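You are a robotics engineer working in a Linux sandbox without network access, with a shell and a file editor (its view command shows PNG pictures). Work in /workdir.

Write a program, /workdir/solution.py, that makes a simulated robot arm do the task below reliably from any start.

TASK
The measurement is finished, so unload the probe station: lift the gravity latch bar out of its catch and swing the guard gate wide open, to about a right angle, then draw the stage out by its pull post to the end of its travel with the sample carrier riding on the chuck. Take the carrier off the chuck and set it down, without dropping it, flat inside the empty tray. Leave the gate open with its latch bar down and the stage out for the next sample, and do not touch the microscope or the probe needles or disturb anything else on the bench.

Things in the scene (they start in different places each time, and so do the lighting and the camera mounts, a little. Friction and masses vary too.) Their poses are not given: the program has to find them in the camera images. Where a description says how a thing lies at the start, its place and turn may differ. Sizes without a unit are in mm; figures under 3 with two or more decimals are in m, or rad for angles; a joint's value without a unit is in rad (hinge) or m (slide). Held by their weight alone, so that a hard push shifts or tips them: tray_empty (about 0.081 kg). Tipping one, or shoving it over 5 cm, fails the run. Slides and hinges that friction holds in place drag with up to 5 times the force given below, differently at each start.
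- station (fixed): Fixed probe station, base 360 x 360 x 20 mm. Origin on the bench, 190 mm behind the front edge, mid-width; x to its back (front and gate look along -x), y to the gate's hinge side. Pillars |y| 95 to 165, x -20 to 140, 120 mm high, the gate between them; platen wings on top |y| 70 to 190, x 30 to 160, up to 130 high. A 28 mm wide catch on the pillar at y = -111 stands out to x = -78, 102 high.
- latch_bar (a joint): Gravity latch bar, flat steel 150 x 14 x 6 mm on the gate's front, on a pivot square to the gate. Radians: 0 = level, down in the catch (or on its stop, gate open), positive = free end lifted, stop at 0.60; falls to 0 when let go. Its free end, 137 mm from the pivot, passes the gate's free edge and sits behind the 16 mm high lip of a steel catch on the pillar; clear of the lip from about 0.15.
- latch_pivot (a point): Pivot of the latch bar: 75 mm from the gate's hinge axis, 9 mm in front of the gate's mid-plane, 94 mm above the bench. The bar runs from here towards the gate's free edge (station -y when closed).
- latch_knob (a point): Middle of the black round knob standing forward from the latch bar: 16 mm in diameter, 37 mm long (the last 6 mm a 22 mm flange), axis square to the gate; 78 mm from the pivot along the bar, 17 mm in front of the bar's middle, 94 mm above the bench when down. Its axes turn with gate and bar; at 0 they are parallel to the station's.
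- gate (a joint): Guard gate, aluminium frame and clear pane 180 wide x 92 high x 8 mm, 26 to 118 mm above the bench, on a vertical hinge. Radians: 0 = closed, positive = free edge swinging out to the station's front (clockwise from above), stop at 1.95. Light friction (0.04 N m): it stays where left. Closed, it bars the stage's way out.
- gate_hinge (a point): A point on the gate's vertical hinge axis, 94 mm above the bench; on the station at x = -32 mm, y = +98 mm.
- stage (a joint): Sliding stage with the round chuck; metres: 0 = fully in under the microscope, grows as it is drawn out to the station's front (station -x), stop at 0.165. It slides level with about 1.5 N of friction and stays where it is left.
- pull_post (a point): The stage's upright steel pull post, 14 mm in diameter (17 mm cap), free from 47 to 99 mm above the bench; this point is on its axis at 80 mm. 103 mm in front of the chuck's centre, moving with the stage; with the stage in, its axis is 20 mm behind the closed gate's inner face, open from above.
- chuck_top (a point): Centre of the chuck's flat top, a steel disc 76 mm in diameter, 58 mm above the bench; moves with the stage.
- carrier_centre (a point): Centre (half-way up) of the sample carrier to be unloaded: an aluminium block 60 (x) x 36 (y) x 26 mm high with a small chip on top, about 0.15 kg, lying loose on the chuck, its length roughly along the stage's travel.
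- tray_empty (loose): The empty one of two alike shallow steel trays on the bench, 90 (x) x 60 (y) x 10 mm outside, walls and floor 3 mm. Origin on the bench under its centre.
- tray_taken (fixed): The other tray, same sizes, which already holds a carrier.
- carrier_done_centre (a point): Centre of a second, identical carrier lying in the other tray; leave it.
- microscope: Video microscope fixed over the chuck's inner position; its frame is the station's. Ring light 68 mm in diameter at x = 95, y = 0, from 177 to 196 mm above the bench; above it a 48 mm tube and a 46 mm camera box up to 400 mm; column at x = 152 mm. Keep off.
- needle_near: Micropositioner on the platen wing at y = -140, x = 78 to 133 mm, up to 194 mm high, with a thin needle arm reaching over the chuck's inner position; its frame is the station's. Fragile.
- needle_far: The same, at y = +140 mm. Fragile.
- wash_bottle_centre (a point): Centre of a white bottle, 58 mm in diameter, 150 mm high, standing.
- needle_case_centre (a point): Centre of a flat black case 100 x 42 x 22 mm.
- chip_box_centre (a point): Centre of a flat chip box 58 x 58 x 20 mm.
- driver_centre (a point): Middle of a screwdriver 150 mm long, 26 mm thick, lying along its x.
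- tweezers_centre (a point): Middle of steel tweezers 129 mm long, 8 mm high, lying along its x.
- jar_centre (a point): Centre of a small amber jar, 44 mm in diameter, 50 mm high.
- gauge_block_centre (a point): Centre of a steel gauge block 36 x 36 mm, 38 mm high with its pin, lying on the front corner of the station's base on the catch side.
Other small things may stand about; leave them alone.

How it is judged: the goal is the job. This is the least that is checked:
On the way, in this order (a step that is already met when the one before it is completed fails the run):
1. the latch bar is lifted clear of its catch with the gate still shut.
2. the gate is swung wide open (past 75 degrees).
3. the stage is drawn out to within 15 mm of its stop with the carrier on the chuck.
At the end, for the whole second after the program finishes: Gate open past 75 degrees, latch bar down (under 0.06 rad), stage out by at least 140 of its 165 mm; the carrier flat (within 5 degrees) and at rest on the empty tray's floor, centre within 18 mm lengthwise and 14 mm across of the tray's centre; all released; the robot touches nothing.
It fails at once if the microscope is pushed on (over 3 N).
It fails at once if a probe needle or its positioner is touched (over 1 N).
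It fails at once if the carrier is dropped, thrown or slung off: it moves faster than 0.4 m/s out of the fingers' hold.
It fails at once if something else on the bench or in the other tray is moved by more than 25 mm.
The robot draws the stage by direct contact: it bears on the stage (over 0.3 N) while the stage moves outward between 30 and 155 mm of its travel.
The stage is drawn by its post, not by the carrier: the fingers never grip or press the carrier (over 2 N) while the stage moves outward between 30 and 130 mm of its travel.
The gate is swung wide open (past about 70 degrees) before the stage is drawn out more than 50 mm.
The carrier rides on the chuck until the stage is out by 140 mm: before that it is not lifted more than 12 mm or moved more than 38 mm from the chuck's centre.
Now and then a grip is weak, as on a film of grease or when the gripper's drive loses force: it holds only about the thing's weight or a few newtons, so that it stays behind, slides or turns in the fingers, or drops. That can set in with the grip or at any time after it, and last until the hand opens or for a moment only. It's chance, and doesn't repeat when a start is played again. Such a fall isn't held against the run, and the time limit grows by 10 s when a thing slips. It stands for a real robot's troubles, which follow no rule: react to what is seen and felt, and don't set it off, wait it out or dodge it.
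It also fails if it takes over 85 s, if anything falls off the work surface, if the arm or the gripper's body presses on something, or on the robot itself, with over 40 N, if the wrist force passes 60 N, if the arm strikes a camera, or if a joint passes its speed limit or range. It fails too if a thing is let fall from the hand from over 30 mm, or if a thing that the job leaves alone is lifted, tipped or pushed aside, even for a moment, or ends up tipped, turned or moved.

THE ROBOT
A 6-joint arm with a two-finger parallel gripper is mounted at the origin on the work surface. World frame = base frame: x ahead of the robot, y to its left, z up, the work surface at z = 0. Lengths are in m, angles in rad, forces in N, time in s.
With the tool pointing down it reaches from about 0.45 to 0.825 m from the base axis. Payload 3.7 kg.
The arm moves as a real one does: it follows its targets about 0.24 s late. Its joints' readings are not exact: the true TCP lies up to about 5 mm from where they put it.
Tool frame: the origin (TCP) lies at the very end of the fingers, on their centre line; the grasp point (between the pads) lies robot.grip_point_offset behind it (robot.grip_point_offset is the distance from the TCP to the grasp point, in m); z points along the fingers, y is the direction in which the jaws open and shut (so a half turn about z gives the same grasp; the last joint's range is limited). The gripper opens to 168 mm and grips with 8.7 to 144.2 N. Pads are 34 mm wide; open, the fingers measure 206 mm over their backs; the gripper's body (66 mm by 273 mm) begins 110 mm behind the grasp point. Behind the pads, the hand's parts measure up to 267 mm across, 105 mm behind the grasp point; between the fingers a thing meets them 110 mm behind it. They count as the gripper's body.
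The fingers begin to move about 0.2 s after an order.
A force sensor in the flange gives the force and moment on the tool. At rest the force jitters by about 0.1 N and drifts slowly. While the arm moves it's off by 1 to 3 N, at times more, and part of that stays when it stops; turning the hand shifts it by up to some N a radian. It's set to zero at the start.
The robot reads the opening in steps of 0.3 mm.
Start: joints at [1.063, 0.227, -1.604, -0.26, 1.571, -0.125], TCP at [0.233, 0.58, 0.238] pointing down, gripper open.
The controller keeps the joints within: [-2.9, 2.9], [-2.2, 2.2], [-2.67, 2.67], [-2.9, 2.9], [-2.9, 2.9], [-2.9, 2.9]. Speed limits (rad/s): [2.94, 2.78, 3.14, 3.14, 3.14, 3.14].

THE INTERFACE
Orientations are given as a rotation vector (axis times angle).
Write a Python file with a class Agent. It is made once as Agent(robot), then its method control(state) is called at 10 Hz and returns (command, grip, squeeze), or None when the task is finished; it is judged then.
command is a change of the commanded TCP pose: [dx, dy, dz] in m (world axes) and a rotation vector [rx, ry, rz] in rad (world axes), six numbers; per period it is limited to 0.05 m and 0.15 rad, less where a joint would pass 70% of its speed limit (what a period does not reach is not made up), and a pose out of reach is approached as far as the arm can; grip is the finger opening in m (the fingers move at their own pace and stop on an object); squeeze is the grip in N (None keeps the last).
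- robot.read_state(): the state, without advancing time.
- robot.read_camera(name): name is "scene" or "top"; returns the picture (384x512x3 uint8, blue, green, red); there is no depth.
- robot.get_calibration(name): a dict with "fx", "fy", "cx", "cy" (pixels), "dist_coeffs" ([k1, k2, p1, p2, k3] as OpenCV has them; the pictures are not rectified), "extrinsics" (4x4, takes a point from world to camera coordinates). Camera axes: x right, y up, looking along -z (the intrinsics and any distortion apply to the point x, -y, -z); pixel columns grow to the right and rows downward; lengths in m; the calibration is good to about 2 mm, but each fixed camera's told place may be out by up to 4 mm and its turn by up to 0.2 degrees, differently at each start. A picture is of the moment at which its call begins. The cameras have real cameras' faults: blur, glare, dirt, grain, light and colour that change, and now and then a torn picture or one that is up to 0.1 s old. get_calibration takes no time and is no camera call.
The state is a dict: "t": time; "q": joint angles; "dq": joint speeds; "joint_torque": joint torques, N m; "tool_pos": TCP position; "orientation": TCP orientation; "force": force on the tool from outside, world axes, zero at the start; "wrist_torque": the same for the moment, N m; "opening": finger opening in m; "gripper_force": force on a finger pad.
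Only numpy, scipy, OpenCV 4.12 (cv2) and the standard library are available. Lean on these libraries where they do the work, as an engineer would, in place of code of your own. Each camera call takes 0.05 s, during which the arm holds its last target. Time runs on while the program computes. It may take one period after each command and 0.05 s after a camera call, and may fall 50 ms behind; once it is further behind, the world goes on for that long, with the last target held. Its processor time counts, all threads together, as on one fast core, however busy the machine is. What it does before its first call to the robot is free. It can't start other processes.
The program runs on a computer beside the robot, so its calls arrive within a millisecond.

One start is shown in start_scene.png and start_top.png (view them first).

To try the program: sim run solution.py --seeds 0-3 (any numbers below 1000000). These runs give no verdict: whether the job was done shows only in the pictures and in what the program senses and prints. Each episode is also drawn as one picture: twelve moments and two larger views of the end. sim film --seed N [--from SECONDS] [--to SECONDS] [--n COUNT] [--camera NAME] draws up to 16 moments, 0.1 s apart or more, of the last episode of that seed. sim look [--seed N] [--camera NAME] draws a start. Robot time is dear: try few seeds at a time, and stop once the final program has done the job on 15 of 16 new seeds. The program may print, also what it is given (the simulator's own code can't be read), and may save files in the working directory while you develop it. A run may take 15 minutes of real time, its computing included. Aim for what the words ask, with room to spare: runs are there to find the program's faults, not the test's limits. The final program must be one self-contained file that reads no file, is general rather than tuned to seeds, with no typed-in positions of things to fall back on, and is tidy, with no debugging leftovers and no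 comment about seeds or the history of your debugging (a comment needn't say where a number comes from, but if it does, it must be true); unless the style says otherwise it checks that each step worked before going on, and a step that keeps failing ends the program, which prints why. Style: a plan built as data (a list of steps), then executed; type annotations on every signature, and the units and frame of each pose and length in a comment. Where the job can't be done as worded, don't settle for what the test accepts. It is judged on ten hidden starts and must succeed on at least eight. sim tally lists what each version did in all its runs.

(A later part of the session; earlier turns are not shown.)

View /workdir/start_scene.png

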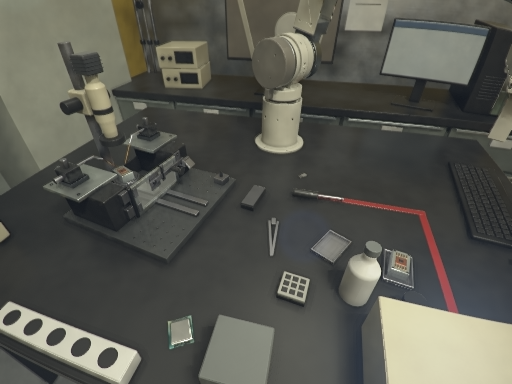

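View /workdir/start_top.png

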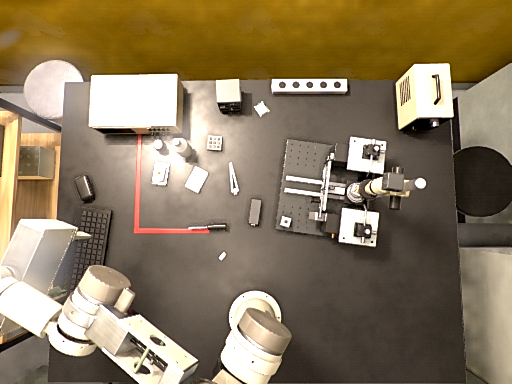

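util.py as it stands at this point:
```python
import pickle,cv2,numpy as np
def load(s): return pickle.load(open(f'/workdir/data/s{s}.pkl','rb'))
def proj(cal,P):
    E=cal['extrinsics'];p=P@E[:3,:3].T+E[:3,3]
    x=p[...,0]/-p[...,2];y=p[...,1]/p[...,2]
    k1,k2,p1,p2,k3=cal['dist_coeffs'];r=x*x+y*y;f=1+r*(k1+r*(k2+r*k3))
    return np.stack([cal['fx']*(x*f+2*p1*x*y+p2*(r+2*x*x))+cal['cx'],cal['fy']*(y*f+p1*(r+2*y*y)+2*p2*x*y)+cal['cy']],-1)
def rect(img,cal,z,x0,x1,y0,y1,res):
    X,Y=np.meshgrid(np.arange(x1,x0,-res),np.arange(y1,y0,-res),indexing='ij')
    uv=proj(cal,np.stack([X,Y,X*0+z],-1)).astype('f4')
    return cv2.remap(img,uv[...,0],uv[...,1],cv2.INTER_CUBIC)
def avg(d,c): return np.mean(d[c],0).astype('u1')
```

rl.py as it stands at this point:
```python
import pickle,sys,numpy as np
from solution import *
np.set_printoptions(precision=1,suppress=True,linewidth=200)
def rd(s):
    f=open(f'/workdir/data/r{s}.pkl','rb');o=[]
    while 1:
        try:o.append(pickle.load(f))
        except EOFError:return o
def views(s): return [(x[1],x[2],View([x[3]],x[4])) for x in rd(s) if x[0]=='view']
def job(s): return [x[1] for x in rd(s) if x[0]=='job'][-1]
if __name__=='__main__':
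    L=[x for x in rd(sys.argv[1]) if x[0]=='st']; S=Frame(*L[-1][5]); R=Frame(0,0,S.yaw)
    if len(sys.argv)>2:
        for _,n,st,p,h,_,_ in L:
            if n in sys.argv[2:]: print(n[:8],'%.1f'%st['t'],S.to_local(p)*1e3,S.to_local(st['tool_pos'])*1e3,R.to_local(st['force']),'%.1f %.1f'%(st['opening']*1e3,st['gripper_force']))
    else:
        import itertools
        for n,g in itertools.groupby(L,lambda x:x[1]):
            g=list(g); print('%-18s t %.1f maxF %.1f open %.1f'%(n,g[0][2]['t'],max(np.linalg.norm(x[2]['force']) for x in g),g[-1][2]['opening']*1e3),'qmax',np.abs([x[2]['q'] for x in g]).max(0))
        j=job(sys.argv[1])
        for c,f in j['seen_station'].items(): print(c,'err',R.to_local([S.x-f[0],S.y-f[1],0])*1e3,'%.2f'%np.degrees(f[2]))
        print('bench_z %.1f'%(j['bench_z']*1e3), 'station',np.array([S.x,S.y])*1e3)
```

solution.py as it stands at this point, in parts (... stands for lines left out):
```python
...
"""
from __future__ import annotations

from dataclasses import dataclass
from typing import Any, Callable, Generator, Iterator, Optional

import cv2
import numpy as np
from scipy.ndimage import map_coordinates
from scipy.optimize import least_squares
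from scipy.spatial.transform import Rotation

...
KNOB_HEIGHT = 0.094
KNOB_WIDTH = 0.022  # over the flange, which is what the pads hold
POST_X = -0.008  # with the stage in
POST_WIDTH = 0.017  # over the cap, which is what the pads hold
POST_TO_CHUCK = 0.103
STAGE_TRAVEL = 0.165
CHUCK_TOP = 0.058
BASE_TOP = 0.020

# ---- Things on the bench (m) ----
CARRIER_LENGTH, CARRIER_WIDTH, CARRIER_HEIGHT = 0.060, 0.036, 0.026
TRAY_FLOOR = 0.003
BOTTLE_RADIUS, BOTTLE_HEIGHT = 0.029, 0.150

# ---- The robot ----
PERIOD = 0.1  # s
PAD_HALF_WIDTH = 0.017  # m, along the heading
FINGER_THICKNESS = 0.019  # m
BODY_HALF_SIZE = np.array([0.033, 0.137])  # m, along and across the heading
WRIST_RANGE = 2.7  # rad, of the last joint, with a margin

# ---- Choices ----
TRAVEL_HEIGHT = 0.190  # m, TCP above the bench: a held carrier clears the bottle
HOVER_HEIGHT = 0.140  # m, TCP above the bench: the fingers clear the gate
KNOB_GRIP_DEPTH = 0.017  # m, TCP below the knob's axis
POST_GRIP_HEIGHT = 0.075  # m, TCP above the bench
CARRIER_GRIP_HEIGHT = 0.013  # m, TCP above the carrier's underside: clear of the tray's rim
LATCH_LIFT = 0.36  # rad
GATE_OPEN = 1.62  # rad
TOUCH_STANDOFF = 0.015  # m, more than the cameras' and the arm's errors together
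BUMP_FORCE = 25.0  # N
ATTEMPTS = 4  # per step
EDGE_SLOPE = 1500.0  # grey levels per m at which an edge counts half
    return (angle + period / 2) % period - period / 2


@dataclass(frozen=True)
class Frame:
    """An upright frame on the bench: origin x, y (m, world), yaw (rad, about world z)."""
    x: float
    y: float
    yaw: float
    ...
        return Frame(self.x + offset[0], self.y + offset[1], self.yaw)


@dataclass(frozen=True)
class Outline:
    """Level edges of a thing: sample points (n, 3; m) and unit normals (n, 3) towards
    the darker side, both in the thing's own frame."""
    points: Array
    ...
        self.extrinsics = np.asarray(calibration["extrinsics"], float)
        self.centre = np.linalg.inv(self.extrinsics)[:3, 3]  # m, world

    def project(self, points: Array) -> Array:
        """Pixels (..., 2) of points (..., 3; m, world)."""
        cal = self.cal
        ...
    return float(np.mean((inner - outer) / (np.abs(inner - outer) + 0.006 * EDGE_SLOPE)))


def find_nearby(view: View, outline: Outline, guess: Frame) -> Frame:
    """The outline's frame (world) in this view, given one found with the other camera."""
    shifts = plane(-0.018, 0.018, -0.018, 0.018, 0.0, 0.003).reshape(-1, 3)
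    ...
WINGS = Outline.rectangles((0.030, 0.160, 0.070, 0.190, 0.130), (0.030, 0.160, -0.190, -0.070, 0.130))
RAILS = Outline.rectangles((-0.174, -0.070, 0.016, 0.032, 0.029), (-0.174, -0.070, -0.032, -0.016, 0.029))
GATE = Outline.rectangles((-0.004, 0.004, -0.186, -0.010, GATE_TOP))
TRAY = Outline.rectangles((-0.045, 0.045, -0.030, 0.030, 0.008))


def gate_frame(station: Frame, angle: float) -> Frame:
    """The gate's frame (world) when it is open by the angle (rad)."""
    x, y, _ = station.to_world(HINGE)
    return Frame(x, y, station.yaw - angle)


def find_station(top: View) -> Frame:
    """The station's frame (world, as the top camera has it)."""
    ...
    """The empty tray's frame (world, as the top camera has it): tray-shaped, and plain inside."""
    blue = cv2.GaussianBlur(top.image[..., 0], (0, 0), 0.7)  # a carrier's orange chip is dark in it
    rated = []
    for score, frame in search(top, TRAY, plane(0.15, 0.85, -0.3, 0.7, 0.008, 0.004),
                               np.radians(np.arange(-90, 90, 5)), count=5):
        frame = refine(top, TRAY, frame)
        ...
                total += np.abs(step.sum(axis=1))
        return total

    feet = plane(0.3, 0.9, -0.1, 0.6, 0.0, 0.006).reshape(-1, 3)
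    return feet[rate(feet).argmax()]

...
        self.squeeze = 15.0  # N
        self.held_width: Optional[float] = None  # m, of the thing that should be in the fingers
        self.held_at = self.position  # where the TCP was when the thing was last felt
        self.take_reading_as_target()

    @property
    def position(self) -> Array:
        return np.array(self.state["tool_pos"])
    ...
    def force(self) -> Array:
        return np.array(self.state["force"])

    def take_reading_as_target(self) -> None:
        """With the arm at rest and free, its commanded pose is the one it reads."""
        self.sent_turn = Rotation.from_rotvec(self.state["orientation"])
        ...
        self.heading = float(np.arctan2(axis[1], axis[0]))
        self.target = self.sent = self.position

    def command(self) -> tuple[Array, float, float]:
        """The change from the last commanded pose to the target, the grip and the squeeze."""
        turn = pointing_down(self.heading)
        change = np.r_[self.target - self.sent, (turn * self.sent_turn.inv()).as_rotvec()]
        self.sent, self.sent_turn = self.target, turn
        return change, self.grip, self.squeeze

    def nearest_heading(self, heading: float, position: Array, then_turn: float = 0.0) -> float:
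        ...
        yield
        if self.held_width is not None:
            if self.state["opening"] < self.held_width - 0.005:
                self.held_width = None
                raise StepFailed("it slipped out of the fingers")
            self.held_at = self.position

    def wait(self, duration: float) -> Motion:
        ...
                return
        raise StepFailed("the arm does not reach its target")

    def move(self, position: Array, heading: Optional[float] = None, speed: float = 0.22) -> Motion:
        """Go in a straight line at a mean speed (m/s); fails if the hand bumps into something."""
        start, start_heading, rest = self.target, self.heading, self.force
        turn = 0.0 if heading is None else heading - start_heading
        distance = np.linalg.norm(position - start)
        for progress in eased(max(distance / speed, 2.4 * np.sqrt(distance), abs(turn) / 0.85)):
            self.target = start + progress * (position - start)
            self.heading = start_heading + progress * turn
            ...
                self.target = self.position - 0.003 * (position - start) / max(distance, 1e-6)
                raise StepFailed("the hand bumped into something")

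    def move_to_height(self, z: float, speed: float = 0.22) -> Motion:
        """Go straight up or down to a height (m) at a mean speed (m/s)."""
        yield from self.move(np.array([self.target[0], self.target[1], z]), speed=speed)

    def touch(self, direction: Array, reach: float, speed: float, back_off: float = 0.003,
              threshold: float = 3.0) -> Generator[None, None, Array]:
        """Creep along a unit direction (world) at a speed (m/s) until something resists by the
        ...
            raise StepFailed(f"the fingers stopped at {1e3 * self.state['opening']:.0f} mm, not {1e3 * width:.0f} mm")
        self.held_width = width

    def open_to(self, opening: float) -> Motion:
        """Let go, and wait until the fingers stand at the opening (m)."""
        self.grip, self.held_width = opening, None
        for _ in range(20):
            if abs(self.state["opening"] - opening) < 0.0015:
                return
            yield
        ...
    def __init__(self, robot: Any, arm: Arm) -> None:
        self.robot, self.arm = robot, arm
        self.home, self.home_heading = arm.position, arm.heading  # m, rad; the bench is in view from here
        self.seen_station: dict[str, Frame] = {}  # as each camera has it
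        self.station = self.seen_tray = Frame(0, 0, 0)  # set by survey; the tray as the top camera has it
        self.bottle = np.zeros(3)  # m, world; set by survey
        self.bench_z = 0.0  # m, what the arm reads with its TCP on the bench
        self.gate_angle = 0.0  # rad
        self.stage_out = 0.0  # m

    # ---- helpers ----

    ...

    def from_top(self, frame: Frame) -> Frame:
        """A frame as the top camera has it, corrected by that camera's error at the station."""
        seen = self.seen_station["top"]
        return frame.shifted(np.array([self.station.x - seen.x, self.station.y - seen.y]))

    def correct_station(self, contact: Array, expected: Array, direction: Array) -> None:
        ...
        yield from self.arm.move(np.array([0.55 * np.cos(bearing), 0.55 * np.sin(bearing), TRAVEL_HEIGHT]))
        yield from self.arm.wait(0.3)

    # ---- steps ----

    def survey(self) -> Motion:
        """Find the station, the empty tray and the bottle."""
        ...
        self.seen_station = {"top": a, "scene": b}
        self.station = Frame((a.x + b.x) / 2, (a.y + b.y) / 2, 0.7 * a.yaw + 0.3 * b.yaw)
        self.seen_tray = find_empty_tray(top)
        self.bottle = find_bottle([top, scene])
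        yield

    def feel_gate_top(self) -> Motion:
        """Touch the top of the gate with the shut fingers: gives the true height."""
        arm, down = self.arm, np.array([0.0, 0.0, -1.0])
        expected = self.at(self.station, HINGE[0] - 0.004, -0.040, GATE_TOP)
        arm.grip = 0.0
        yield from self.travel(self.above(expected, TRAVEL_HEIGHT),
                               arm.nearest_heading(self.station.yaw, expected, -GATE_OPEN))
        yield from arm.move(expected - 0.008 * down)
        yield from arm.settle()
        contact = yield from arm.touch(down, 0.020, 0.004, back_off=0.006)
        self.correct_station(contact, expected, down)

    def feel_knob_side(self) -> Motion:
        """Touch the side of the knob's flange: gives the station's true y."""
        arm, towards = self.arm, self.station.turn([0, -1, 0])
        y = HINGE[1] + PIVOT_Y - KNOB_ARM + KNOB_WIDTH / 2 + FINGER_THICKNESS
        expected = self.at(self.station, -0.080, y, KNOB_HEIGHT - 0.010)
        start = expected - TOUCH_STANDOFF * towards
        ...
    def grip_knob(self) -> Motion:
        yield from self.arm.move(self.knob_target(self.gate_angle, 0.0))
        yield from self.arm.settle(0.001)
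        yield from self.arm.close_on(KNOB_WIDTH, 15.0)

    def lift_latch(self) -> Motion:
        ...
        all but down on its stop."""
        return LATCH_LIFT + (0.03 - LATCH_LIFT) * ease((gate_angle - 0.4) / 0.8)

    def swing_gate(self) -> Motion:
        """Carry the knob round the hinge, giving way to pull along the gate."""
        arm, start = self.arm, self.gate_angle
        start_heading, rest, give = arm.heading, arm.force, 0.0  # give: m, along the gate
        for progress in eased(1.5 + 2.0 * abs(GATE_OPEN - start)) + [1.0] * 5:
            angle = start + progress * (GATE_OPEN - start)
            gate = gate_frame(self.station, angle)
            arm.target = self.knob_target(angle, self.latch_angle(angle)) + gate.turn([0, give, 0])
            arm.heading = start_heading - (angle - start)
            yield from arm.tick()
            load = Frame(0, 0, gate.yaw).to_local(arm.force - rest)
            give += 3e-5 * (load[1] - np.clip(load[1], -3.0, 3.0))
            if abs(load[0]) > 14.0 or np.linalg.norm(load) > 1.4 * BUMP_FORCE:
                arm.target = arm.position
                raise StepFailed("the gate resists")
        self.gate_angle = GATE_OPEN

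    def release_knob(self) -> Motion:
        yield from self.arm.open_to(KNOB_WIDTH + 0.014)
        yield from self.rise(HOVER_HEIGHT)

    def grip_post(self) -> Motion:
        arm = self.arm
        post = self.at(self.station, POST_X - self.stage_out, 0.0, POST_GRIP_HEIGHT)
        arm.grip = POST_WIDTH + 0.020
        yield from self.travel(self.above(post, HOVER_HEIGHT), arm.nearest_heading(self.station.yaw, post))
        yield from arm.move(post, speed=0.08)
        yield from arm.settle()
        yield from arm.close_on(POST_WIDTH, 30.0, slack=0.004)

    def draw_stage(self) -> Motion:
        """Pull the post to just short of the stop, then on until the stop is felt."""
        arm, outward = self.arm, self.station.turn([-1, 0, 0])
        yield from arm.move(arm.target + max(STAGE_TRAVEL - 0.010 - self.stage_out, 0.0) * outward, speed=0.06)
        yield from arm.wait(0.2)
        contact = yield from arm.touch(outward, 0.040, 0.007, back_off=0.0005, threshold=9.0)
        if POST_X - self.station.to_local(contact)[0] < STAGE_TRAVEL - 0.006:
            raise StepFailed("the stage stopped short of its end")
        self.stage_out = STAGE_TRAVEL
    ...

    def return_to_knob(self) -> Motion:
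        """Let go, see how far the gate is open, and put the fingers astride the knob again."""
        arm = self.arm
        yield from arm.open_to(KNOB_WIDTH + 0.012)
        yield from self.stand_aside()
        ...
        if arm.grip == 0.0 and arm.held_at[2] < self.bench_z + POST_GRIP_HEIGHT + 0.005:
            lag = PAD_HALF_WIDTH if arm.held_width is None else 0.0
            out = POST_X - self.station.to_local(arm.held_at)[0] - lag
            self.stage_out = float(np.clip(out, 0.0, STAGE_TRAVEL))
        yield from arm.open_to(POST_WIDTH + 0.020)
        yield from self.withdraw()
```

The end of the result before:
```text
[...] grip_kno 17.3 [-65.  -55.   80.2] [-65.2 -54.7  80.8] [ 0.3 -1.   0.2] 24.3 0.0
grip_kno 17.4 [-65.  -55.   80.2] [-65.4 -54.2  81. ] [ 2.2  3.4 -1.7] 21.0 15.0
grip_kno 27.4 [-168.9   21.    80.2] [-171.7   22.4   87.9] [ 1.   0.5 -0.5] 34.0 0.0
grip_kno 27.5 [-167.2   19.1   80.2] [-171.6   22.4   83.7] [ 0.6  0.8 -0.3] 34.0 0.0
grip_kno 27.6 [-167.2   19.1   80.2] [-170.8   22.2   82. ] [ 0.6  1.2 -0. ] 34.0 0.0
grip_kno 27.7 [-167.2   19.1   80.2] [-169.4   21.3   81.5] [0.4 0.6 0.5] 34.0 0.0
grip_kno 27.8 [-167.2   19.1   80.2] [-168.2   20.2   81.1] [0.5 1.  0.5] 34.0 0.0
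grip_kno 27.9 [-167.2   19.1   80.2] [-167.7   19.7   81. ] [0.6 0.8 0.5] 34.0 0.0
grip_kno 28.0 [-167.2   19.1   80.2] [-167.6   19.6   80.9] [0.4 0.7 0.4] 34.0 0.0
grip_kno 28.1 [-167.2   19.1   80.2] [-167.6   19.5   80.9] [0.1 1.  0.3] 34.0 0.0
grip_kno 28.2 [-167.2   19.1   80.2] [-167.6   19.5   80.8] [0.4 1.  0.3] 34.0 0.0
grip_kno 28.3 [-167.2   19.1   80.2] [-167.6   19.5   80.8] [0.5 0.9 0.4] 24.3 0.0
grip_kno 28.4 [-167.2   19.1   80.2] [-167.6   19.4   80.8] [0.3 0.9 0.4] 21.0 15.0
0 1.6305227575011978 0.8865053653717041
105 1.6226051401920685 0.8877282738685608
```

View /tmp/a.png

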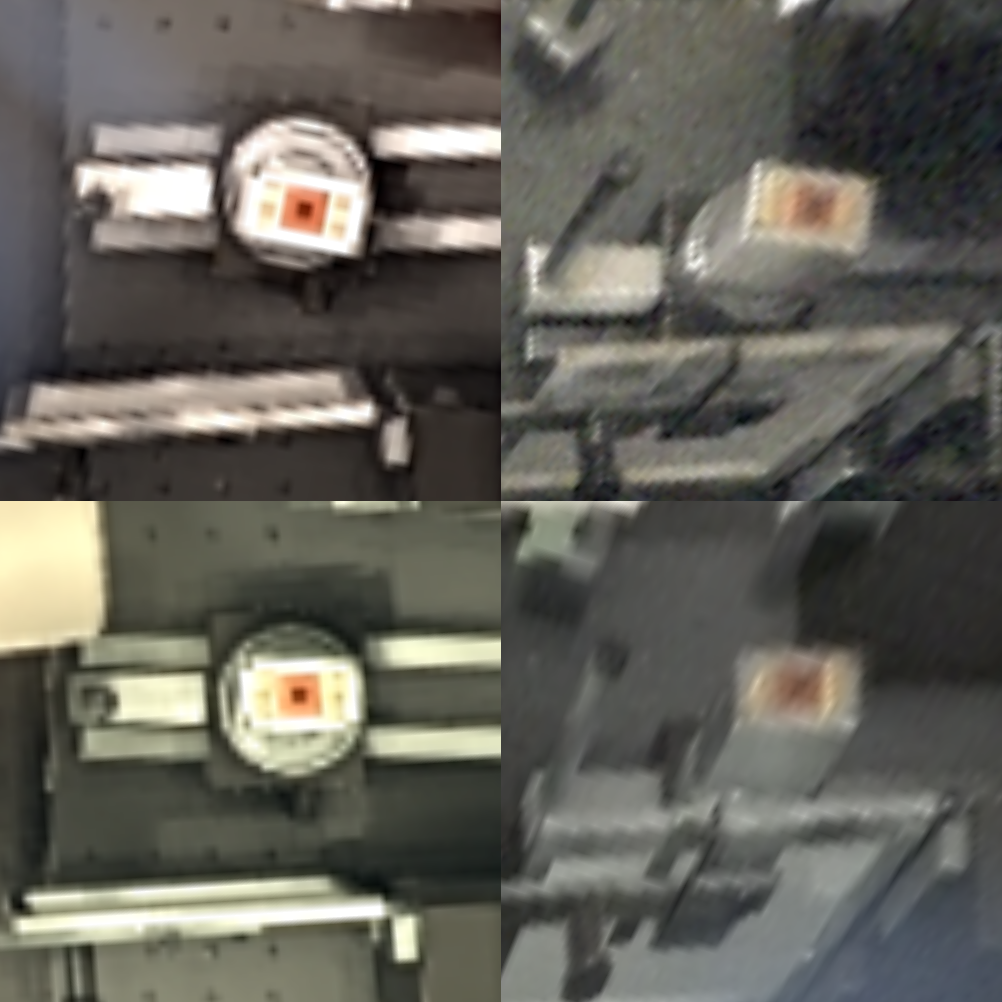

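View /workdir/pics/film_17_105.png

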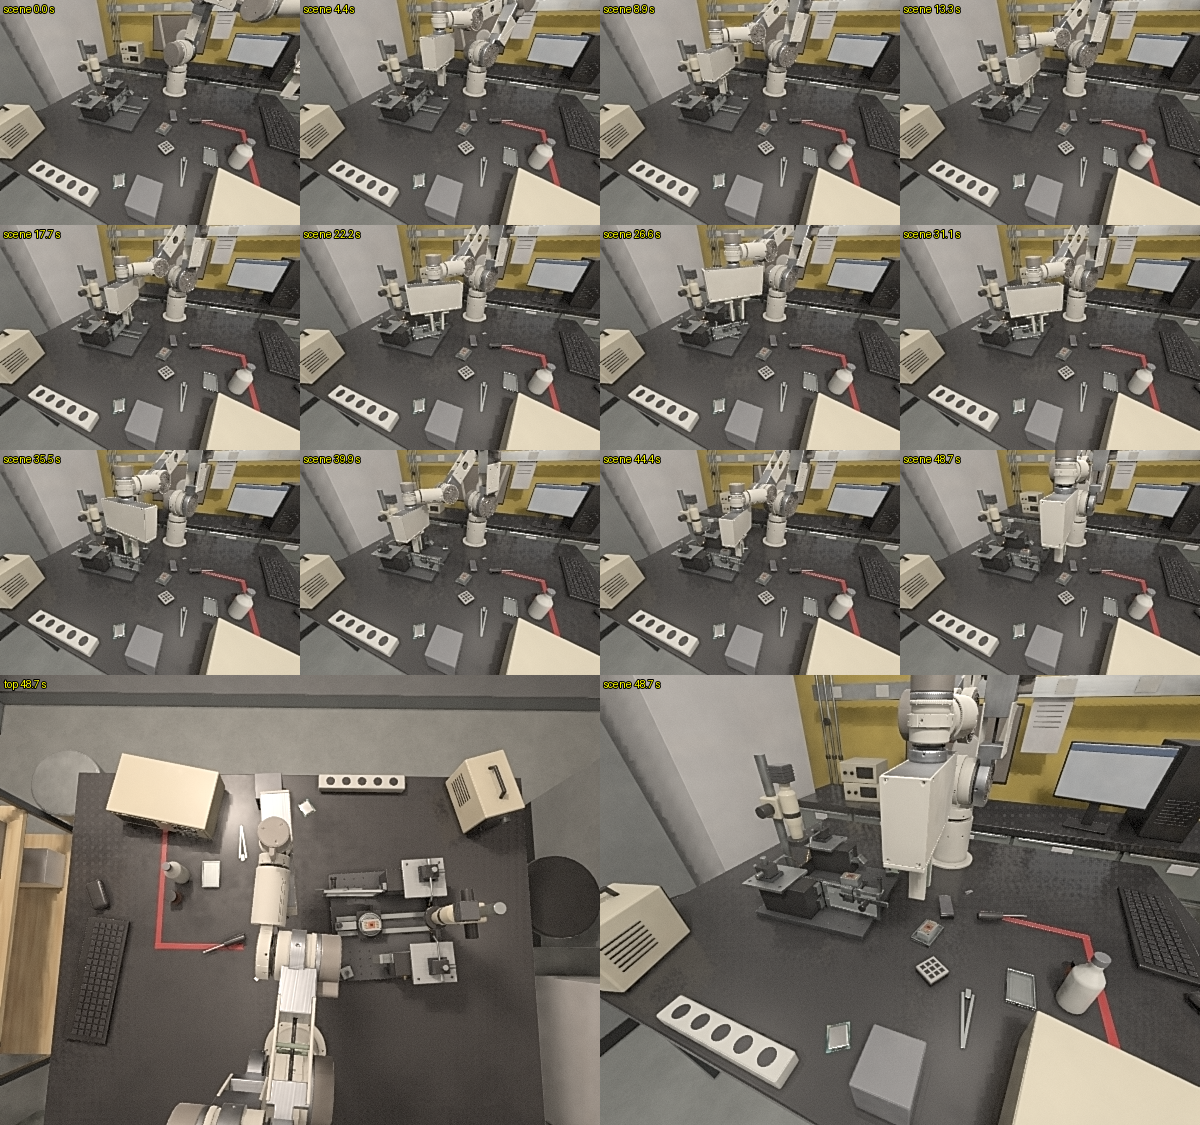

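```bash
cd /workdir; cat > t7.py <<'E'
from solution import *
from util import load
rows=[]
for s in (114,2,7):
    d=load(s); T,C=[View(d[c],d[c+'_cal']) for c in('top','scene')]
    o=[]
    for z in (0,.10,.12,.14,.16):
        g=plane(.6,.9,.15,.5,z,.001).transpose(1,0,2)[::-1,::-1]
        a,b=T.sample(T.grey,g),C.sample(C.grey,g)
        im=np.dstack([a,b,b]).astype('u1').copy()
        for k in range(0,351,50): cv2.line(im,(k,0),(k,8),(0,0,255));cv2.line(im,(0,k),(8,k),(0,0,255))
        o.append(im)
    rows.append(np.hstack(o))
cv2.imwrite('/tmp/a.png',np.vstack(rows))
E
python3 t7.py
```

View /tmp/a.png

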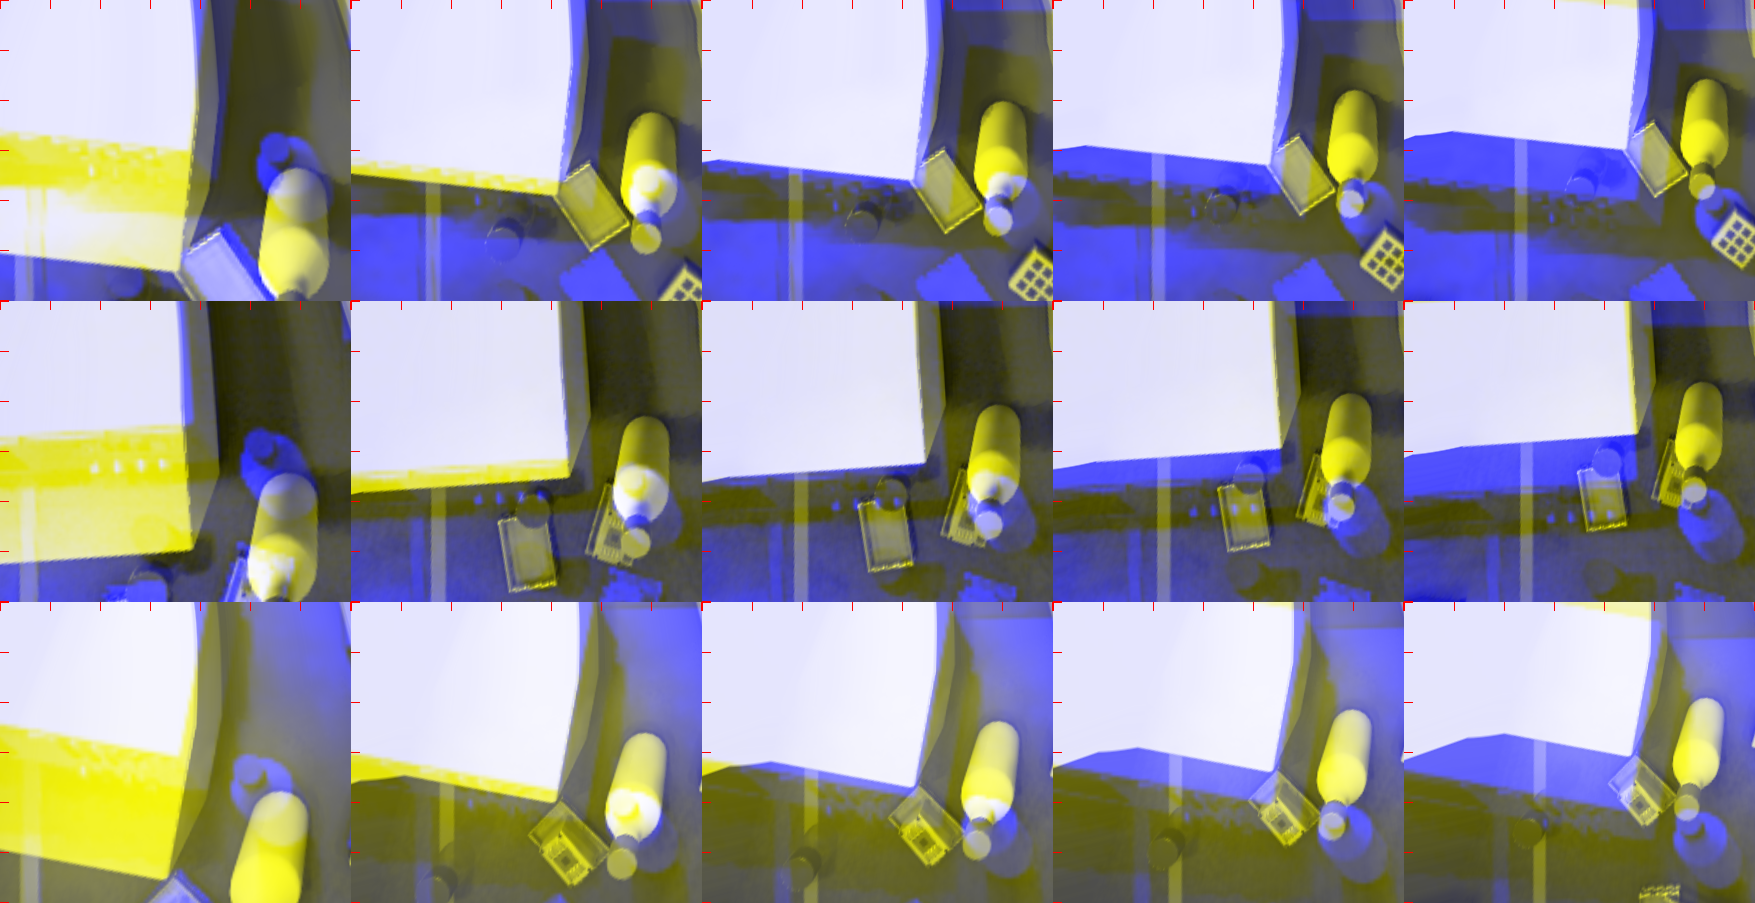

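```bash
cd /workdir; python3 - <<'E'
s=open('solution.py').read()
def R(a,b,n=1):
    global s
    assert s.count(a)>=1,a
    s=s.replace(a,b)
def between(a,b,new):
    global s
    i=s.index(a); j=s.index(b,i); s=s[:i]+new+s[j:]
R("from dataclasses","import copy\nfrom dataclasses")
R("import least_squares","import least_squares, minimize")
R("POST_WIDTH = 0.017  # over the cap, which is what the pads hold","POST_WIDTH = 0.014")
R("CHUCK_TOP = 0.058\nBASE_TOP = 0.020\n","""CHUCK_TOP, CHUCK_RADIUS = 0.058, 0.038
BASE_TOP = 0.020
BASE_CENTRE_X, BASE_HALF_SIZE = -0.010, 0.180
KEEP_OFF = [(0.095, 0.0, 0.034), (0.105, 0.140, 0.040), (0.105, -0.140, 0.040)]  # x, y, radius
KEEP_OFF_MARGIN = 0.030
""")
R("TRAY_FLOOR = 0.003\n","TRAY_FLOOR = 0.003\nTRAY_INSIDE = np.array([0.042, 0.027])  # half sizes\n")
R("FINGER_THICKNESS = 0.019  # m","SHUT_HALF_THICKNESS = 0.0195  # m, of the two fingers shut together")
R("+ FINGER_THICKNESS","+ SHUT_HALF_THICKNESS")
R("TRAVEL_HEIGHT = 0.190","TRAVEL_HEIGHT = 0.185")
R("CARRIER_GRIP_HEIGHT = 0.013","CARRIER_GRIP_HEIGHT = 0.014")
R("LATCH_LIFT = 0.36","LATCH_LIFT = 0.31")
R("BUMP_FORCE = 25.0  # N","BUMP_FORCE = 30.0  # N\nGIVE_RATE = 2e-5  # m per N and period by which the hand gives way to a side load\nGIVE_DEADBAND = 1.5  # N")
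R('''    def project(self''','''    def orange(self) -> View:
        """The same view with orange things, such as a carrier's chip, as the bright ones."""
        view = copy.copy(self)
        view.grey = self.image[..., 2] - self.image[..., 0]
        return view

    def at_height(self, frame: Frame, z: float, new_z: float) -> Frame:
        """Where a thing seen at a frame (world) and height z (m) is if its height is new_z (m)."""
        offset = np.array([frame.x, frame.y]) - self.centre[:2]
        return frame.shifted(offset * (z - new_z) / (self.centre[2] - z))

    def project(self''')
R('''def find_nearby(''','''def find_nearby(''')
R('''TRAY = Outline.rectangles((-0.045, 0.045, -0.030, 0.030, 0.008))
''','''TRAY = Outline.rectangles((-0.045, 0.045, -0.030, 0.030, 0.008))


def carrier_outlines(ground: float) -> tuple[Outline, Outline]:
    """The top face and the chip of a carrier that stands at a height (m)."""
    z = ground + CARRIER_HEIGHT
    return (Outline.rectangles((-CARRIER_LENGTH / 2, CARRIER_LENGTH / 2, -CARRIER_WIDTH / 2, CARRIER_WIDTH / 2, z)),
            Outline.rectangles((-0.011, 0.011, -0.011, 0.011, z + 0.001)))
''')
R('''#CARRIER
''','''
def fit_carrier(view: View, guess: Frame, ground: float) -> tuple[float, Frame]:
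    """Score (-1..1) and frame (world) of a carrier that stands at a height (m) within a few
    mm of the guess, at any yaw."""
    face, chip = carrier_outlines(ground)
    orange = view.orange()

    def misfit(pose: Array) -> float:
        return -(support(view, face, Frame(*pose)) + support(orange, chip, Frame(*pose))) / 2

    start = min((np.array([guess.x, guess.y, yaw]) for yaw in np.radians(np.arange(-90, 90, 6))), key=misfit)
    best = minimize(misfit, start, method="Nelder-Mead", options={
        "initial_simplex": start + np.vstack([np.zeros(3), np.diag([0.003, 0.003, 0.08])]),
        "xatol": 2e-4, "fatol": 1e-3, "maxfev": 100})
    # Edge scores are flat near their peak, so the edges themselves give the last millimetre.
    return -best.fun, refine(view, face, Frame(*best.x))


def find_carriers(top: View, area: tuple[float, float, float, float], count: int,
                  ground_at: Callable[[Frame], float]) -> list[tuple[float, Frame, float]]:
    """Carriers lying chip up in an area (x0, x1, y0, y1; m, world), best first, each as score,
    frame (world, as the top camera has it) and the height (m) it stands at. ground_at gives
    that height for a carrier seen at a frame as if it stood on the bench."""
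    found = []
    for _, spot in search(top.orange(), carrier_outlines(0.0)[1], plane(*area, CARRIER_HEIGHT, 0.003),
                          np.radians([0, 30, 60]), count):
        ground = ground_at(spot)
        score, frame = fit_carrier(top, top.at_height(spot, CARRIER_HEIGHT, ground + CARRIER_HEIGHT), ground)
        if score > 0.4:
            found.append((score, frame, ground))
    return sorted(found, key=lambda item: -item[0])

''')
# ---- arm
R('''        self.take_reading_as_target()

    @property''','''        self.rest_force: Optional[Array] = None  # N, world; set while the hand gives way
        self.give = 0.0  # m, how far it has given way along the jaws
        self.sent_turn = Rotation.from_rotvec(state["orientation"])
        axis = self.sent_turn.apply([1, 0, 0])
        self.heading = float(np.arctan2(axis[1], axis[0]))
        self.target = self.sent = self.position

    @property
    def jaw_axis(self) -> Array:
        return Frame(0, 0, self.heading).turn([0, 1, 0])

    @property''')
between("    def take_reading_as_target","    def command","")
R('''        turn = pointing_down(self.heading)
        change = np.r_[self.target - self.sent, (turn * self.sent_turn.inv()).as_rotvec()]
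        self.sent, self.sent_turn = self.target, turn
''','''        if self.rest_force is not None:
            load = (self.force - self.rest_force) @ self.jaw_axis
            self.give += GIVE_RATE * (load - np.clip(load, -GIVE_DEADBAND, GIVE_DEADBAND))
        position, turn = self.target + self.give * self.jaw_axis, pointing_down(self.heading)
        change = np.r_[position - self.sent, (turn * self.sent_turn.inv()).as_rotvec()]
        self.sent, self.sent_turn = position, turn
''')
R('''                self.held_width = None
                raise StepFailed("it slipped''','''                self.held_width = None
                self.target = self.position
                raise StepFailed("it slipped''')
R("speed: float = 0.22","speed: float = 0.3")
R("abs(turn) / 0.85","abs(turn) / 0.9")
between("    def touch(","    def open_to",'''    def creep(self, direction: Array, reach: float, speed: float,
              back_off: float) -> Generator[None, None, Optional[Array]]:
        """Creep along a unit direction (world) at a speed (m/s) until something resists, then
        draw back by back_off (m). Returns the position of contact, or None if there is none
        within the reach (m)."""
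        loads, start = [-self.force @ direction], self.target
        for step in range(1, int(reach / speed / PERIOD) + 5):
            self.target = start + min(step * speed * PERIOD, reach) * direction
            yield from self.tick()
            load = -self.force @ direction
            empty_pads_feel_it = self.held_width is None and self.state["gripper_force"] > 0.4
            if load - np.median(loads) > 2.5 or empty_pads_feel_it:
                contact = self.position
                self.target = self.target + ((contact - self.target) @ direction - back_off) * direction
                yield from self.wait(0.2)
                return contact
            loads.append(load)
        return None

    def touch(self, direction: Array, reach: float, speed: float,
              back_off: float) -> Generator[None, None, Array]:
        """As creep, but fails if nothing is felt."""
        contact = yield from self.creep(direction, reach, speed, back_off)
        if contact is None:
            raise StepFailed("nothing was felt where something should be")
        return contact

    def close_on(self, width: float, squeeze: float, give_way: bool = False) -> Motion:
        """Grip with a squeeze (N); fails unless the fingers stop at about the width (m).
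        For a thing that is fixed to the station, give way to its side load until letting go."""
        self.grip, self.squeeze = 0.0, squeeze
        self.rest_force = self.force if give_way else None
        yield from self.wait(0.3)
        for _ in range(20):
            before = self.state["opening"]
            yield from self.tick()
            if abs(self.state["opening"] - before) < 2e-4:
                break
        if abs(self.state["opening"] - width) > 0.004:
            raise StepFailed(f"the fingers stopped at {1e3 * self.state['opening']:.0f} mm, "
                             f"not {1e3 * width:.0f} mm")
        self.held_width, self.held_at = width, self.position

''')
R('''        self.grip, self.held_width = opening, None
''','''        self.grip, self.held_width = opening, None
        self.target, self.give, self.rest_force = self.target + self.give * self.jaw_axis, 0.0, None
''')
R("close_on(KNOB_WIDTH, 15.0)","close_on(KNOB_WIDTH, 10.0, give_way=True)")
R("close_on(POST_WIDTH, 30.0, slack=0.004)","close_on(POST_WIDTH, 16.0, give_way=True)")
R("0.020, 0.004, back_off=0.006","0.020, 0.0035, back_off=0.006")
R("expected - 0.008 * down","expected - 0.009 * down")
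between("    def swing_gate","    def release_knob",'''    def swing_gate(self) -> Motion:
        """Carry the knob round the hinge; it worked if the knob is still held at the end."""
        arm, start = self.arm, self.gate_angle
        start_heading, rest = arm.heading, arm.force
        for progress in eased(1.2 + 1.8 * abs(GATE_OPEN - start)) + [1.0] * 4:
            angle = start + progress * (GATE_OPEN - start)
            arm.target = self.knob_target(angle, self.latch_angle(angle))
            arm.heading = start_heading - (angle - start)
            yield from arm.tick()
            if np.linalg.norm(arm.force - rest) > BUMP_FORCE:
                arm.target = arm.position
                raise StepFailed("the gate resists")
        self.gate_angle = GATE_OPEN

''')
between("        yield from arm.move(arm.target + max(STAGE","        if POST_X - self",'''        free_run = max(STAGE_TRAVEL - self.stage_out - self.stage_doubt, 0.0)
        yield from arm.move(arm.target + free_run * outward, speed=0.06)
        yield from arm.wait(0.3)
        contact = yield from arm.touch(outward, self.stage_doubt + 0.025, 0.0035, back_off=0.0005)
''')
R('''        self.stage_out = 0.0  # m
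''','''        self.stage_out, self.stage_doubt = 0.0, 0.003  # m, and how far that may be off
        self.other_carrier: list[Frame] = []  # as the top camera has it
        self.carrier, self.carrier_ground = Frame(0, 0, 0), 0.0  # set by find_carrier; m
        self.grip_turn = 0.0  # rad, heading less the carrier's yaw: 0 grips its width
        self.aim_error = np.zeros(3)  # m, world, by which an earlier placing missed
''')
R("            self.stage_out = float(np.clip(out, 0.0, STAGE_TRAVEL))","            self.stage_out, self.stage_doubt = float(np.clip(out, 0.0, STAGE_TRAVEL)), 0.010")
R("np.array([self.station.x - seen.x, self.station.y - seen.y]))","np.array([self.station.x - seen.x, self.station.y - seen.y, 0]) - self.aim_error)")
R('''    # ---- steps ----
''','''    def go_home(self) -> Motion:
        """Take the arm out of the cameras' view of the whole bench."""
        yield from self.rise(TRAVEL_HEIGHT)
        yield from self.travel(self.home, self.arm.nearest_heading(self.arm.heading, self.home))
        yield from self.arm.wait(0.2)

    def clearance(self, place: Frame, heading: float) -> float:
        """The room (m) between the hand's body, low over the place at a heading (rad), and the
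        things that are tall enough to meet it."""
        tall = [(self.bottle, BOTTLE_RADIUS)]
        tall += [(self.station.to_world([x, y, 0]), r + KEEP_OFF_MARGIN) for x, y, r in KEEP_OFF]
        hand = Frame(place.x, place.y, heading)
        return min(np.linalg.norm(np.maximum(np.abs(hand.to_local(p)[:2]) - BODY_HALF_SIZE, 0)) - radius
                   for p, radius in tall)

    def ground_at(self, top: View, spot: Frame) -> float:
        """The height (m) of what a carrier stands on, if the top view shows it at the spot
        (world, as that camera has it) when it is taken to stand on the bench."""
        def seen_in(frame: Frame, ground: float) -> Array:
            place = top.at_height(spot, CARRIER_HEIGHT, ground + CARRIER_HEIGHT)
            return frame.to_local([place.x, place.y, 0])[:2]

        station = self.seen_station["top"]
        if np.linalg.norm(seen_in(station, CHUCK_TOP) - [POST_X + POST_TO_CHUCK - self.stage_out, 0]) < CHUCK_RADIUS:
            return CHUCK_TOP
        if np.all(np.abs(seen_in(station, BASE_TOP) - [BASE_CENTRE_X, 0]) < BASE_HALF_SIZE):
            return BASE_TOP
        return TRAY_FLOOR if np.all(np.abs(seen_in(self.seen_tray, TRAY_FLOOR)) < TRAY_INSIDE) else 0.0

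    def see_carrier(self, top: View, area: tuple[float, float, float, float], count: int) -> Frame:
        """Find the carrier in an area (x0, x1, y0, y1; m, world) and keep its place.
        Returns its frame as the top camera has it."""
        for _, frame, ground in find_carriers(top, area, count, lambda spot: self.ground_at(top, spot)):
            if all(np.hypot(frame.x - other.x, frame.y - other.y) > 0.03 for other in self.other_carrier):
                self.carrier, self.carrier_ground = self.from_top(frame), ground
                return frame
        raise StepFailed("the carrier is not to be seen lying chip up")

    def carrier_target(self, place: Frame, ground: float) -> Array:
        """The TCP target (m, world) that holds a carrier standing at a place and height (m)."""
        return self.at(place, 0.0, 0.0, ground + CARRIER_GRIP_HEIGHT)

    def take_hold(self, grip_turn: float, nearby: bool = False) -> Motion:
        """Grip the carrier where it lies, with the hand at grip_turn (rad) to its length.
        nearby: the hand is over it already and may turn where it is."""
        arm = self.arm
        width = CARRIER_WIDTH if grip_turn == 0 else CARRIER_LENGTH
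        target = self.carrier_target(self.carrier, self.carrier_ground)
        heading = arm.nearest_heading(self.carrier.yaw + grip_turn, target)
        arm.grip = width + 0.022
        if nearby:
            yield from arm.move(self.above(target, arm.target[2] - self.bench_z), heading)
        else:
            yield from self.rise(HOVER_HEIGHT)
            yield from self.travel(self.above(target, arm.target[2] - self.bench_z), heading)
        yield from arm.open_to(arm.grip)
        if self.carrier_ground == CHUCK_TOP:
            yield from arm.move(target, speed=0.1)
        else:  # other things may lie under the fingers
            yield from arm.move(target + [0, 0, 0.018], speed=0.15)
            yield from arm.settle()
            yield from arm.creep(DOWN, 0.018, 0.006, back_off=0.002)
        yield from arm.settle()
        yield from arm.close_on(width, 15.0)

    def put_down(self, target: Array, doubt: float) -> Motion:
        """Lower the held carrier until it stands, at a TCP target (m, world) whose height may be
        off by doubt (m), and let go."""
        yield from self.arm.move(target - doubt * DOWN, speed=0.03)
        yield from self.arm.wait(0.3)
        yield from self.arm.touch(DOWN, doubt + 0.014, 0.004, back_off=0.0003)
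        yield from self.arm.open_to(self.arm.held_width + 0.010)

    # ---- steps ----
''')
R("        arm, down = self.arm, np.array([0.0, 0.0, -1.0])\n","        arm = self.arm\n")
R("* down)","* DOWN)");R("touch(down","touch(DOWN");R("expected, down)","expected, DOWN)")
R("PERIOD = 0.1  # s\n","PERIOD = 0.1  # s\nDOWN = np.array([0.0, 0.0, -1.0])\nWORK_AREA = (0.2, 0.85, -0.45, 0.65)  # x0, x1, y0, y1 (m, world) in which loose things are looked for\n")
R("plane(0.15, 0.85, -0.3, 0.7, 0.008, 0.004)","plane(*WORK_AREA, 0.008, 0.004)")
R("plane(0.3, 0.9, -0.1, 0.6, 0.0, 0.006)","plane(*WORK_AREA, 0.0, 0.006)")
R('''        self.bottle = find_bottle([top, scene])
''','''        self.bottle = find_bottle([top, scene])
        self.other_carrier = [frame for _, frame, _ in find_carriers(top, WORK_AREA, 6, lambda _: TRAY_FLOOR)
                              if a.to_local([frame.x, frame.y, 0])[0] < 0]
''')
R('''#STEPS
''','''    def inspect_station(self) -> Motion:
        """See that the gate is wide open and the carrier has ridden out on the chuck."""
        top, station = self.look("top"), self.seen_station["top"]
        angle = find_gate_angle(top, station)
        if angle < np.radians(78):
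            raise StepFailed(f"the gate stands at only {np.degrees(angle):.0f} degrees")
        chuck = Frame(*station.to_world([POST_X + POST_TO_CHUCK - STAGE_TRAVEL, 0, 0])[:2], 0.0)
        self.see_carrier(top, around(top.at_height(chuck, CHUCK_TOP + CARRIER_HEIGHT, CARRIER_HEIGHT)), 2)
        if self.carrier_ground != CHUCK_TOP:
            raise StepFailed("the carrier is not on the chuck")
        yield

    def grip_carrier(self) -> Motion:
        """Grip the carrier across its width, or along its length if the hand would otherwise
        meet the bottle at the tray. If there is no room for that grip, turn the carrier first."""
        tray = self.from_top(self.seen_tray)
        across, along = (self.clearance(tray, tray.yaw + turn) for turn in (0.0, np.pi / 2))
        self.grip_turn = 0.0 if across > min(along, 0.005) else np.pi / 2
        if max(across, along) < -0.010:  # the clearance counts the bottle's slim neck as full width
            raise StepFailed("the bottle leaves no room for the hand at the tray")
        needs_turn = self.clearance(self.carrier, self.carrier.yaw + self.grip_turn) < min(max(across, along), 0.0)
        if needs_turn:
            yield from self.turn_carrier()
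        yield from self.take_hold(self.grip_turn, nearby=needs_turn)

    def turn_carrier(self) -> Motion:
        """With the other grip, turn the carrier where it lies until the wanted grip has room."""
        arm, carrier, other = self.arm, self.carrier, np.pi / 2 - self.grip_turn
        turns = [t for t in sorted(np.radians(np.arange(-90, 91, 5)), key=abs)
                 if self.clearance(carrier, carrier.yaw + t + self.grip_turn) > 0
                 and all(self.clearance(carrier, carrier.yaw + other + part) > 0 for part in np.linspace(0, t, 7))]
        if not turns:
            raise StepFailed("there is no room for the hand at the carrier")
        yield from self.take_hold(other)
        target = arm.target
        yield from arm.move(target - 0.006 * DOWN)
        yield from arm.move(arm.target, arm.heading + turns[0])
        yield from self.put_down(target, doubt=0.002)
        self.carrier = Frame(carrier.x, carrier.y, carrier.yaw + turns[0])
        yield from self.rise(self.carrier_ground + CARRIER_HEIGHT + 0.015)
        # Turn back the way it came, which is known to have room.
        yield from arm.move(arm.target, arm.heading - np.sign(turns[0]) * np.pi / 2)

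    def carry_to_tray(self) -> Motion:
        arm, tray = self.arm, self.from_top(self.seen_tray)
        target = self.carrier_target(tray, TRAY_FLOOR)
        height = TRAVEL_HEIGHT if np.linalg.norm((target - arm.target)[:2]) > 0.04 else 0.045
        yield from self.rise(height)
        yield from self.travel(self.above(target, height), arm.nearest_heading(tray.yaw + self.grip_turn, target))
        yield from arm.move(target - 0.022 * DOWN, speed=0.15)

    def set_carrier_down(self) -> Motion:
        yield from self.put_down(self.carrier_target(self.from_top(self.seen_tray), TRAY_FLOOR), doubt=0.006)

    def inspect_tray(self) -> Motion:
        """See that the carrier lies within the tray's walls."""
        yield from self.go_home()
        top = self.look("top")
        self.seen_tray = refine(top, TRAY, self.seen_tray)
        carrier = self.see_carrier(top, around(self.seen_tray), 2)
        corners = carrier.to_world([[x * CARRIER_LENGTH / 2, y * CARRIER_WIDTH / 2, 0] for x in (-1, 1) for y in (-1, 1)])
        if np.any(np.abs(self.seen_tray.to_local(corners)[:, :2]) > TRAY_INSIDE + 0.001):
            self.aim_error += [carrier.x - self.seen_tray.x, carrier.y - self.seen_tray.y, 0]
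            raise StepFailed("the carrier is not within the tray's walls")
''')
R('''def gate_frame(''','''def around(place: Frame) -> tuple[float, float, float, float]:
    """The area (x0, x1, y0, y1; m, world) close about a place."""
    return place.x - 0.05, place.x + 0.05, place.y - 0.05, place.y + 0.05


def gate_frame(''')
R('''

@dataclass(frozen=True)
class Step:''','''
    def find_carrier_again(self) -> Motion:
        """Put the carrier down if it is still held; then look for it all over the bench."""
        arm = self.arm
        yield from arm.wait(0.3)
        if arm.held_width is not None:
            yield from arm.touch(DOWN, 0.030, 0.006, back_off=0.0003)
        yield from arm.open_to(arm.state["opening"] + 0.010)
        yield from self.go_home()
        self.see_carrier(self.look("top"), WORK_AREA, 8)


@dataclass(frozen=True)
class Step:''')
R('''#PLAN
''','''    Step(Job.inspect_station, Job.go_home, Job.inspect_station),
    Step(Job.grip_carrier, Job.find_carrier_again, Job.grip_carrier),
    Step(Job.carry_to_tray, Job.find_carrier_again, Job.grip_carrier),
    Step(Job.set_carrier_down, Job.find_carrier_again, Job.grip_carrier),
    Step(Job.inspect_tray, Job.find_carrier_again, Job.grip_carrier),
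''')
open('solution.py','w').write(s)
E
cat > t8.py <<'E'
from rl import *
from util import load
import time
P=lambda f:'%6.1f %6.1f %5.1f'%(f.x*1e3,f.y*1e3,np.degrees(f.yaw))
o=[]
def show(T,f,g):
    a=T.sample(T.image,f.to_world(plane(-.05,.05,-.04,.04,g+.026,.0005))).astype('u1').copy()
    cv2.rectangle(a,(40,44),(160,116),(0,255,0)); o.append(a)
for s in list(range(8))+[105,114,134,155,158]:
    d=load(s); T=View(d['top'],d['top_cal']); t=time.process_time()
    r=find_carriers(T,WORK_AREA,6,lambda _:.003); print(s,'%.2f'%(time.process_time()-t),*['| %.2f %s'%(a,P(f)) for a,f,_ in r])
    show(T,r[0][1],.003) if r else 0
for s in (0,105):
    T=views(s)[-2][2]; S=Frame(*job(s)['seen_station']['top']); c=Frame(*S.to_world([-.07,0,0])[:2],0)
    r=find_carriers(T,around(T.at_height(c,.084,.026)),2,lambda _:.058); print(s,*['| %.2f %s'%(a,P(f)) for a,f,_ in r]); show(T,r[0][1],.058)
while len(o)%5:o.append(o[0]*0)
cv2.imwrite('/tmp/a.png',np.vstack([np.hstack(o[i:i+5]) for i in range(0,len(o),5)]))
E
python3 t8.py
```

View /tmp/a.png

```text
0 0.14 | 0.73  511.9  261.2  12.2 | 0.69  508.7  260.4  11.2 | 0.68  529.4  265.9  14.5 | 0.49  722.4  464.4 -19.2 | 0.47  338.7  180.4  72.2 | 0.41  338.5  460.8 -69.7
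1 0.13 | 0.71  593.0 -260.2 -82.4 | 0.69  381.7  339.0   8.1 | 0.49  334.6  462.6  35.4 | 0.45  323.9  213.2 -53.9 | 0.44  715.9  473.0  -4.8 | 0.41  324.8  223.9 -52.9
2 0.13 | 0.82  616.1  243.0 -23.5 | 0.62  515.6 -377.5  46.6 | 0.52  337.4  365.3 -61.2 | 0.50  325.9  188.3  99.3 | 0.47  694.4  452.2   6.0 | 0.46  524.4 -421.0 -71.8
3 0.13 | 0.89  420.7  432.4 -16.5 | 0.74  554.8 -382.3  82.3 | 0.73  553.6 -391.4  81.8 | 0.57  361.0  462.8 -23.5 | 0.50  340.5  452.6  41.7 | 0.50  331.6  203.8  65.3
4 0.13 | 0.88  542.0  263.2   6.3 | 0.69  518.7  260.2   7.7 | 0.67  438.9 -408.7  67.6 | 0.53  335.7  190.7  85.7 | 0.48  314.8  457.6 -22.9 | 0.43  336.6  459.9 -86.6
5 0.13 | 0.82  452.9  179.7 -58.9 | 0.74  588.9 -332.3  65.5 | 0.72  589.1 -331.5  66.0 | 0.52  327.4  192.3  11.6 | 0.50  721.9  457.9 -28.3
6 0.13 | 0.88  550.6  258.5  -1.2 | 0.70  568.3 -362.1  82.2 | 0.54  327.3  248.9  72.3 | 0.52  338.3  453.8  29.1 | 0.44  625.0  320.4  52.0
7 0.13 | 0.86  577.6  308.6  38.0 | 0.67  520.4 -430.5 -86.5 | 0.60  328.9  176.8  64.0 | 0.49  323.2  466.5 -52.4 | 0.48  595.7  448.9  40.6 | 0.44  533.1  450.6 -46.0
105 0.14 | 0.75  424.8 -396.0 -87.5 | 0.63  493.0   61.8 -15.6 | 0.49  682.9  467.8  30.9 | 0.43  334.3  189.0 -65.4 | 0.43  345.8  472.6 -91.5
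114 0.13 | 0.80  601.2   64.3 -19.1 | 0.64  475.6 -378.1  12.0 | 0.57  331.8  202.3  65.3 | 0.54  325.6  186.7  64.7 | 0.46  343.4  452.2  27.8 | 0.41  481.5 -423.0 -80.6
134 0.13 | 0.83  554.5  351.0  16.5 | 0.55  328.8  233.7  61.0 | 0.53  328.9  187.4 -14.0 | 0.51  703.0  462.9  50.0 | 0.48  572.9 -427.8  19.0 | 0.46  332.6  460.4   5.7
155 0.13 | 0.90  372.2  261.9  11.0 | 0.58  651.0  457.3  25.1 | 0.56  328.6  289.7 -71.7 | 0.55  332.2  208.9  65.9 | 0.55  343.4  184.3 -30.3 | 0.51  341.7  454.7  44.5
158 0.13 | 0.51  650.1  458.8 -25.3 | 0.49  679.2  456.8  23.8 | 0.48  319.5  191.1 -93.0 | 0.45  326.3  193.9  50.5 | 0.45  484.9  455.5  28.9 | 0.43  701.9  457.7 -29.2
0 | 0.91  482.0 -134.2  87.7 | 0.65  481.9 -135.1 -91.6
105 | 0.88  410.3 -230.5 -85.4 | 0.52  410.3 -231.0 -84.4
```

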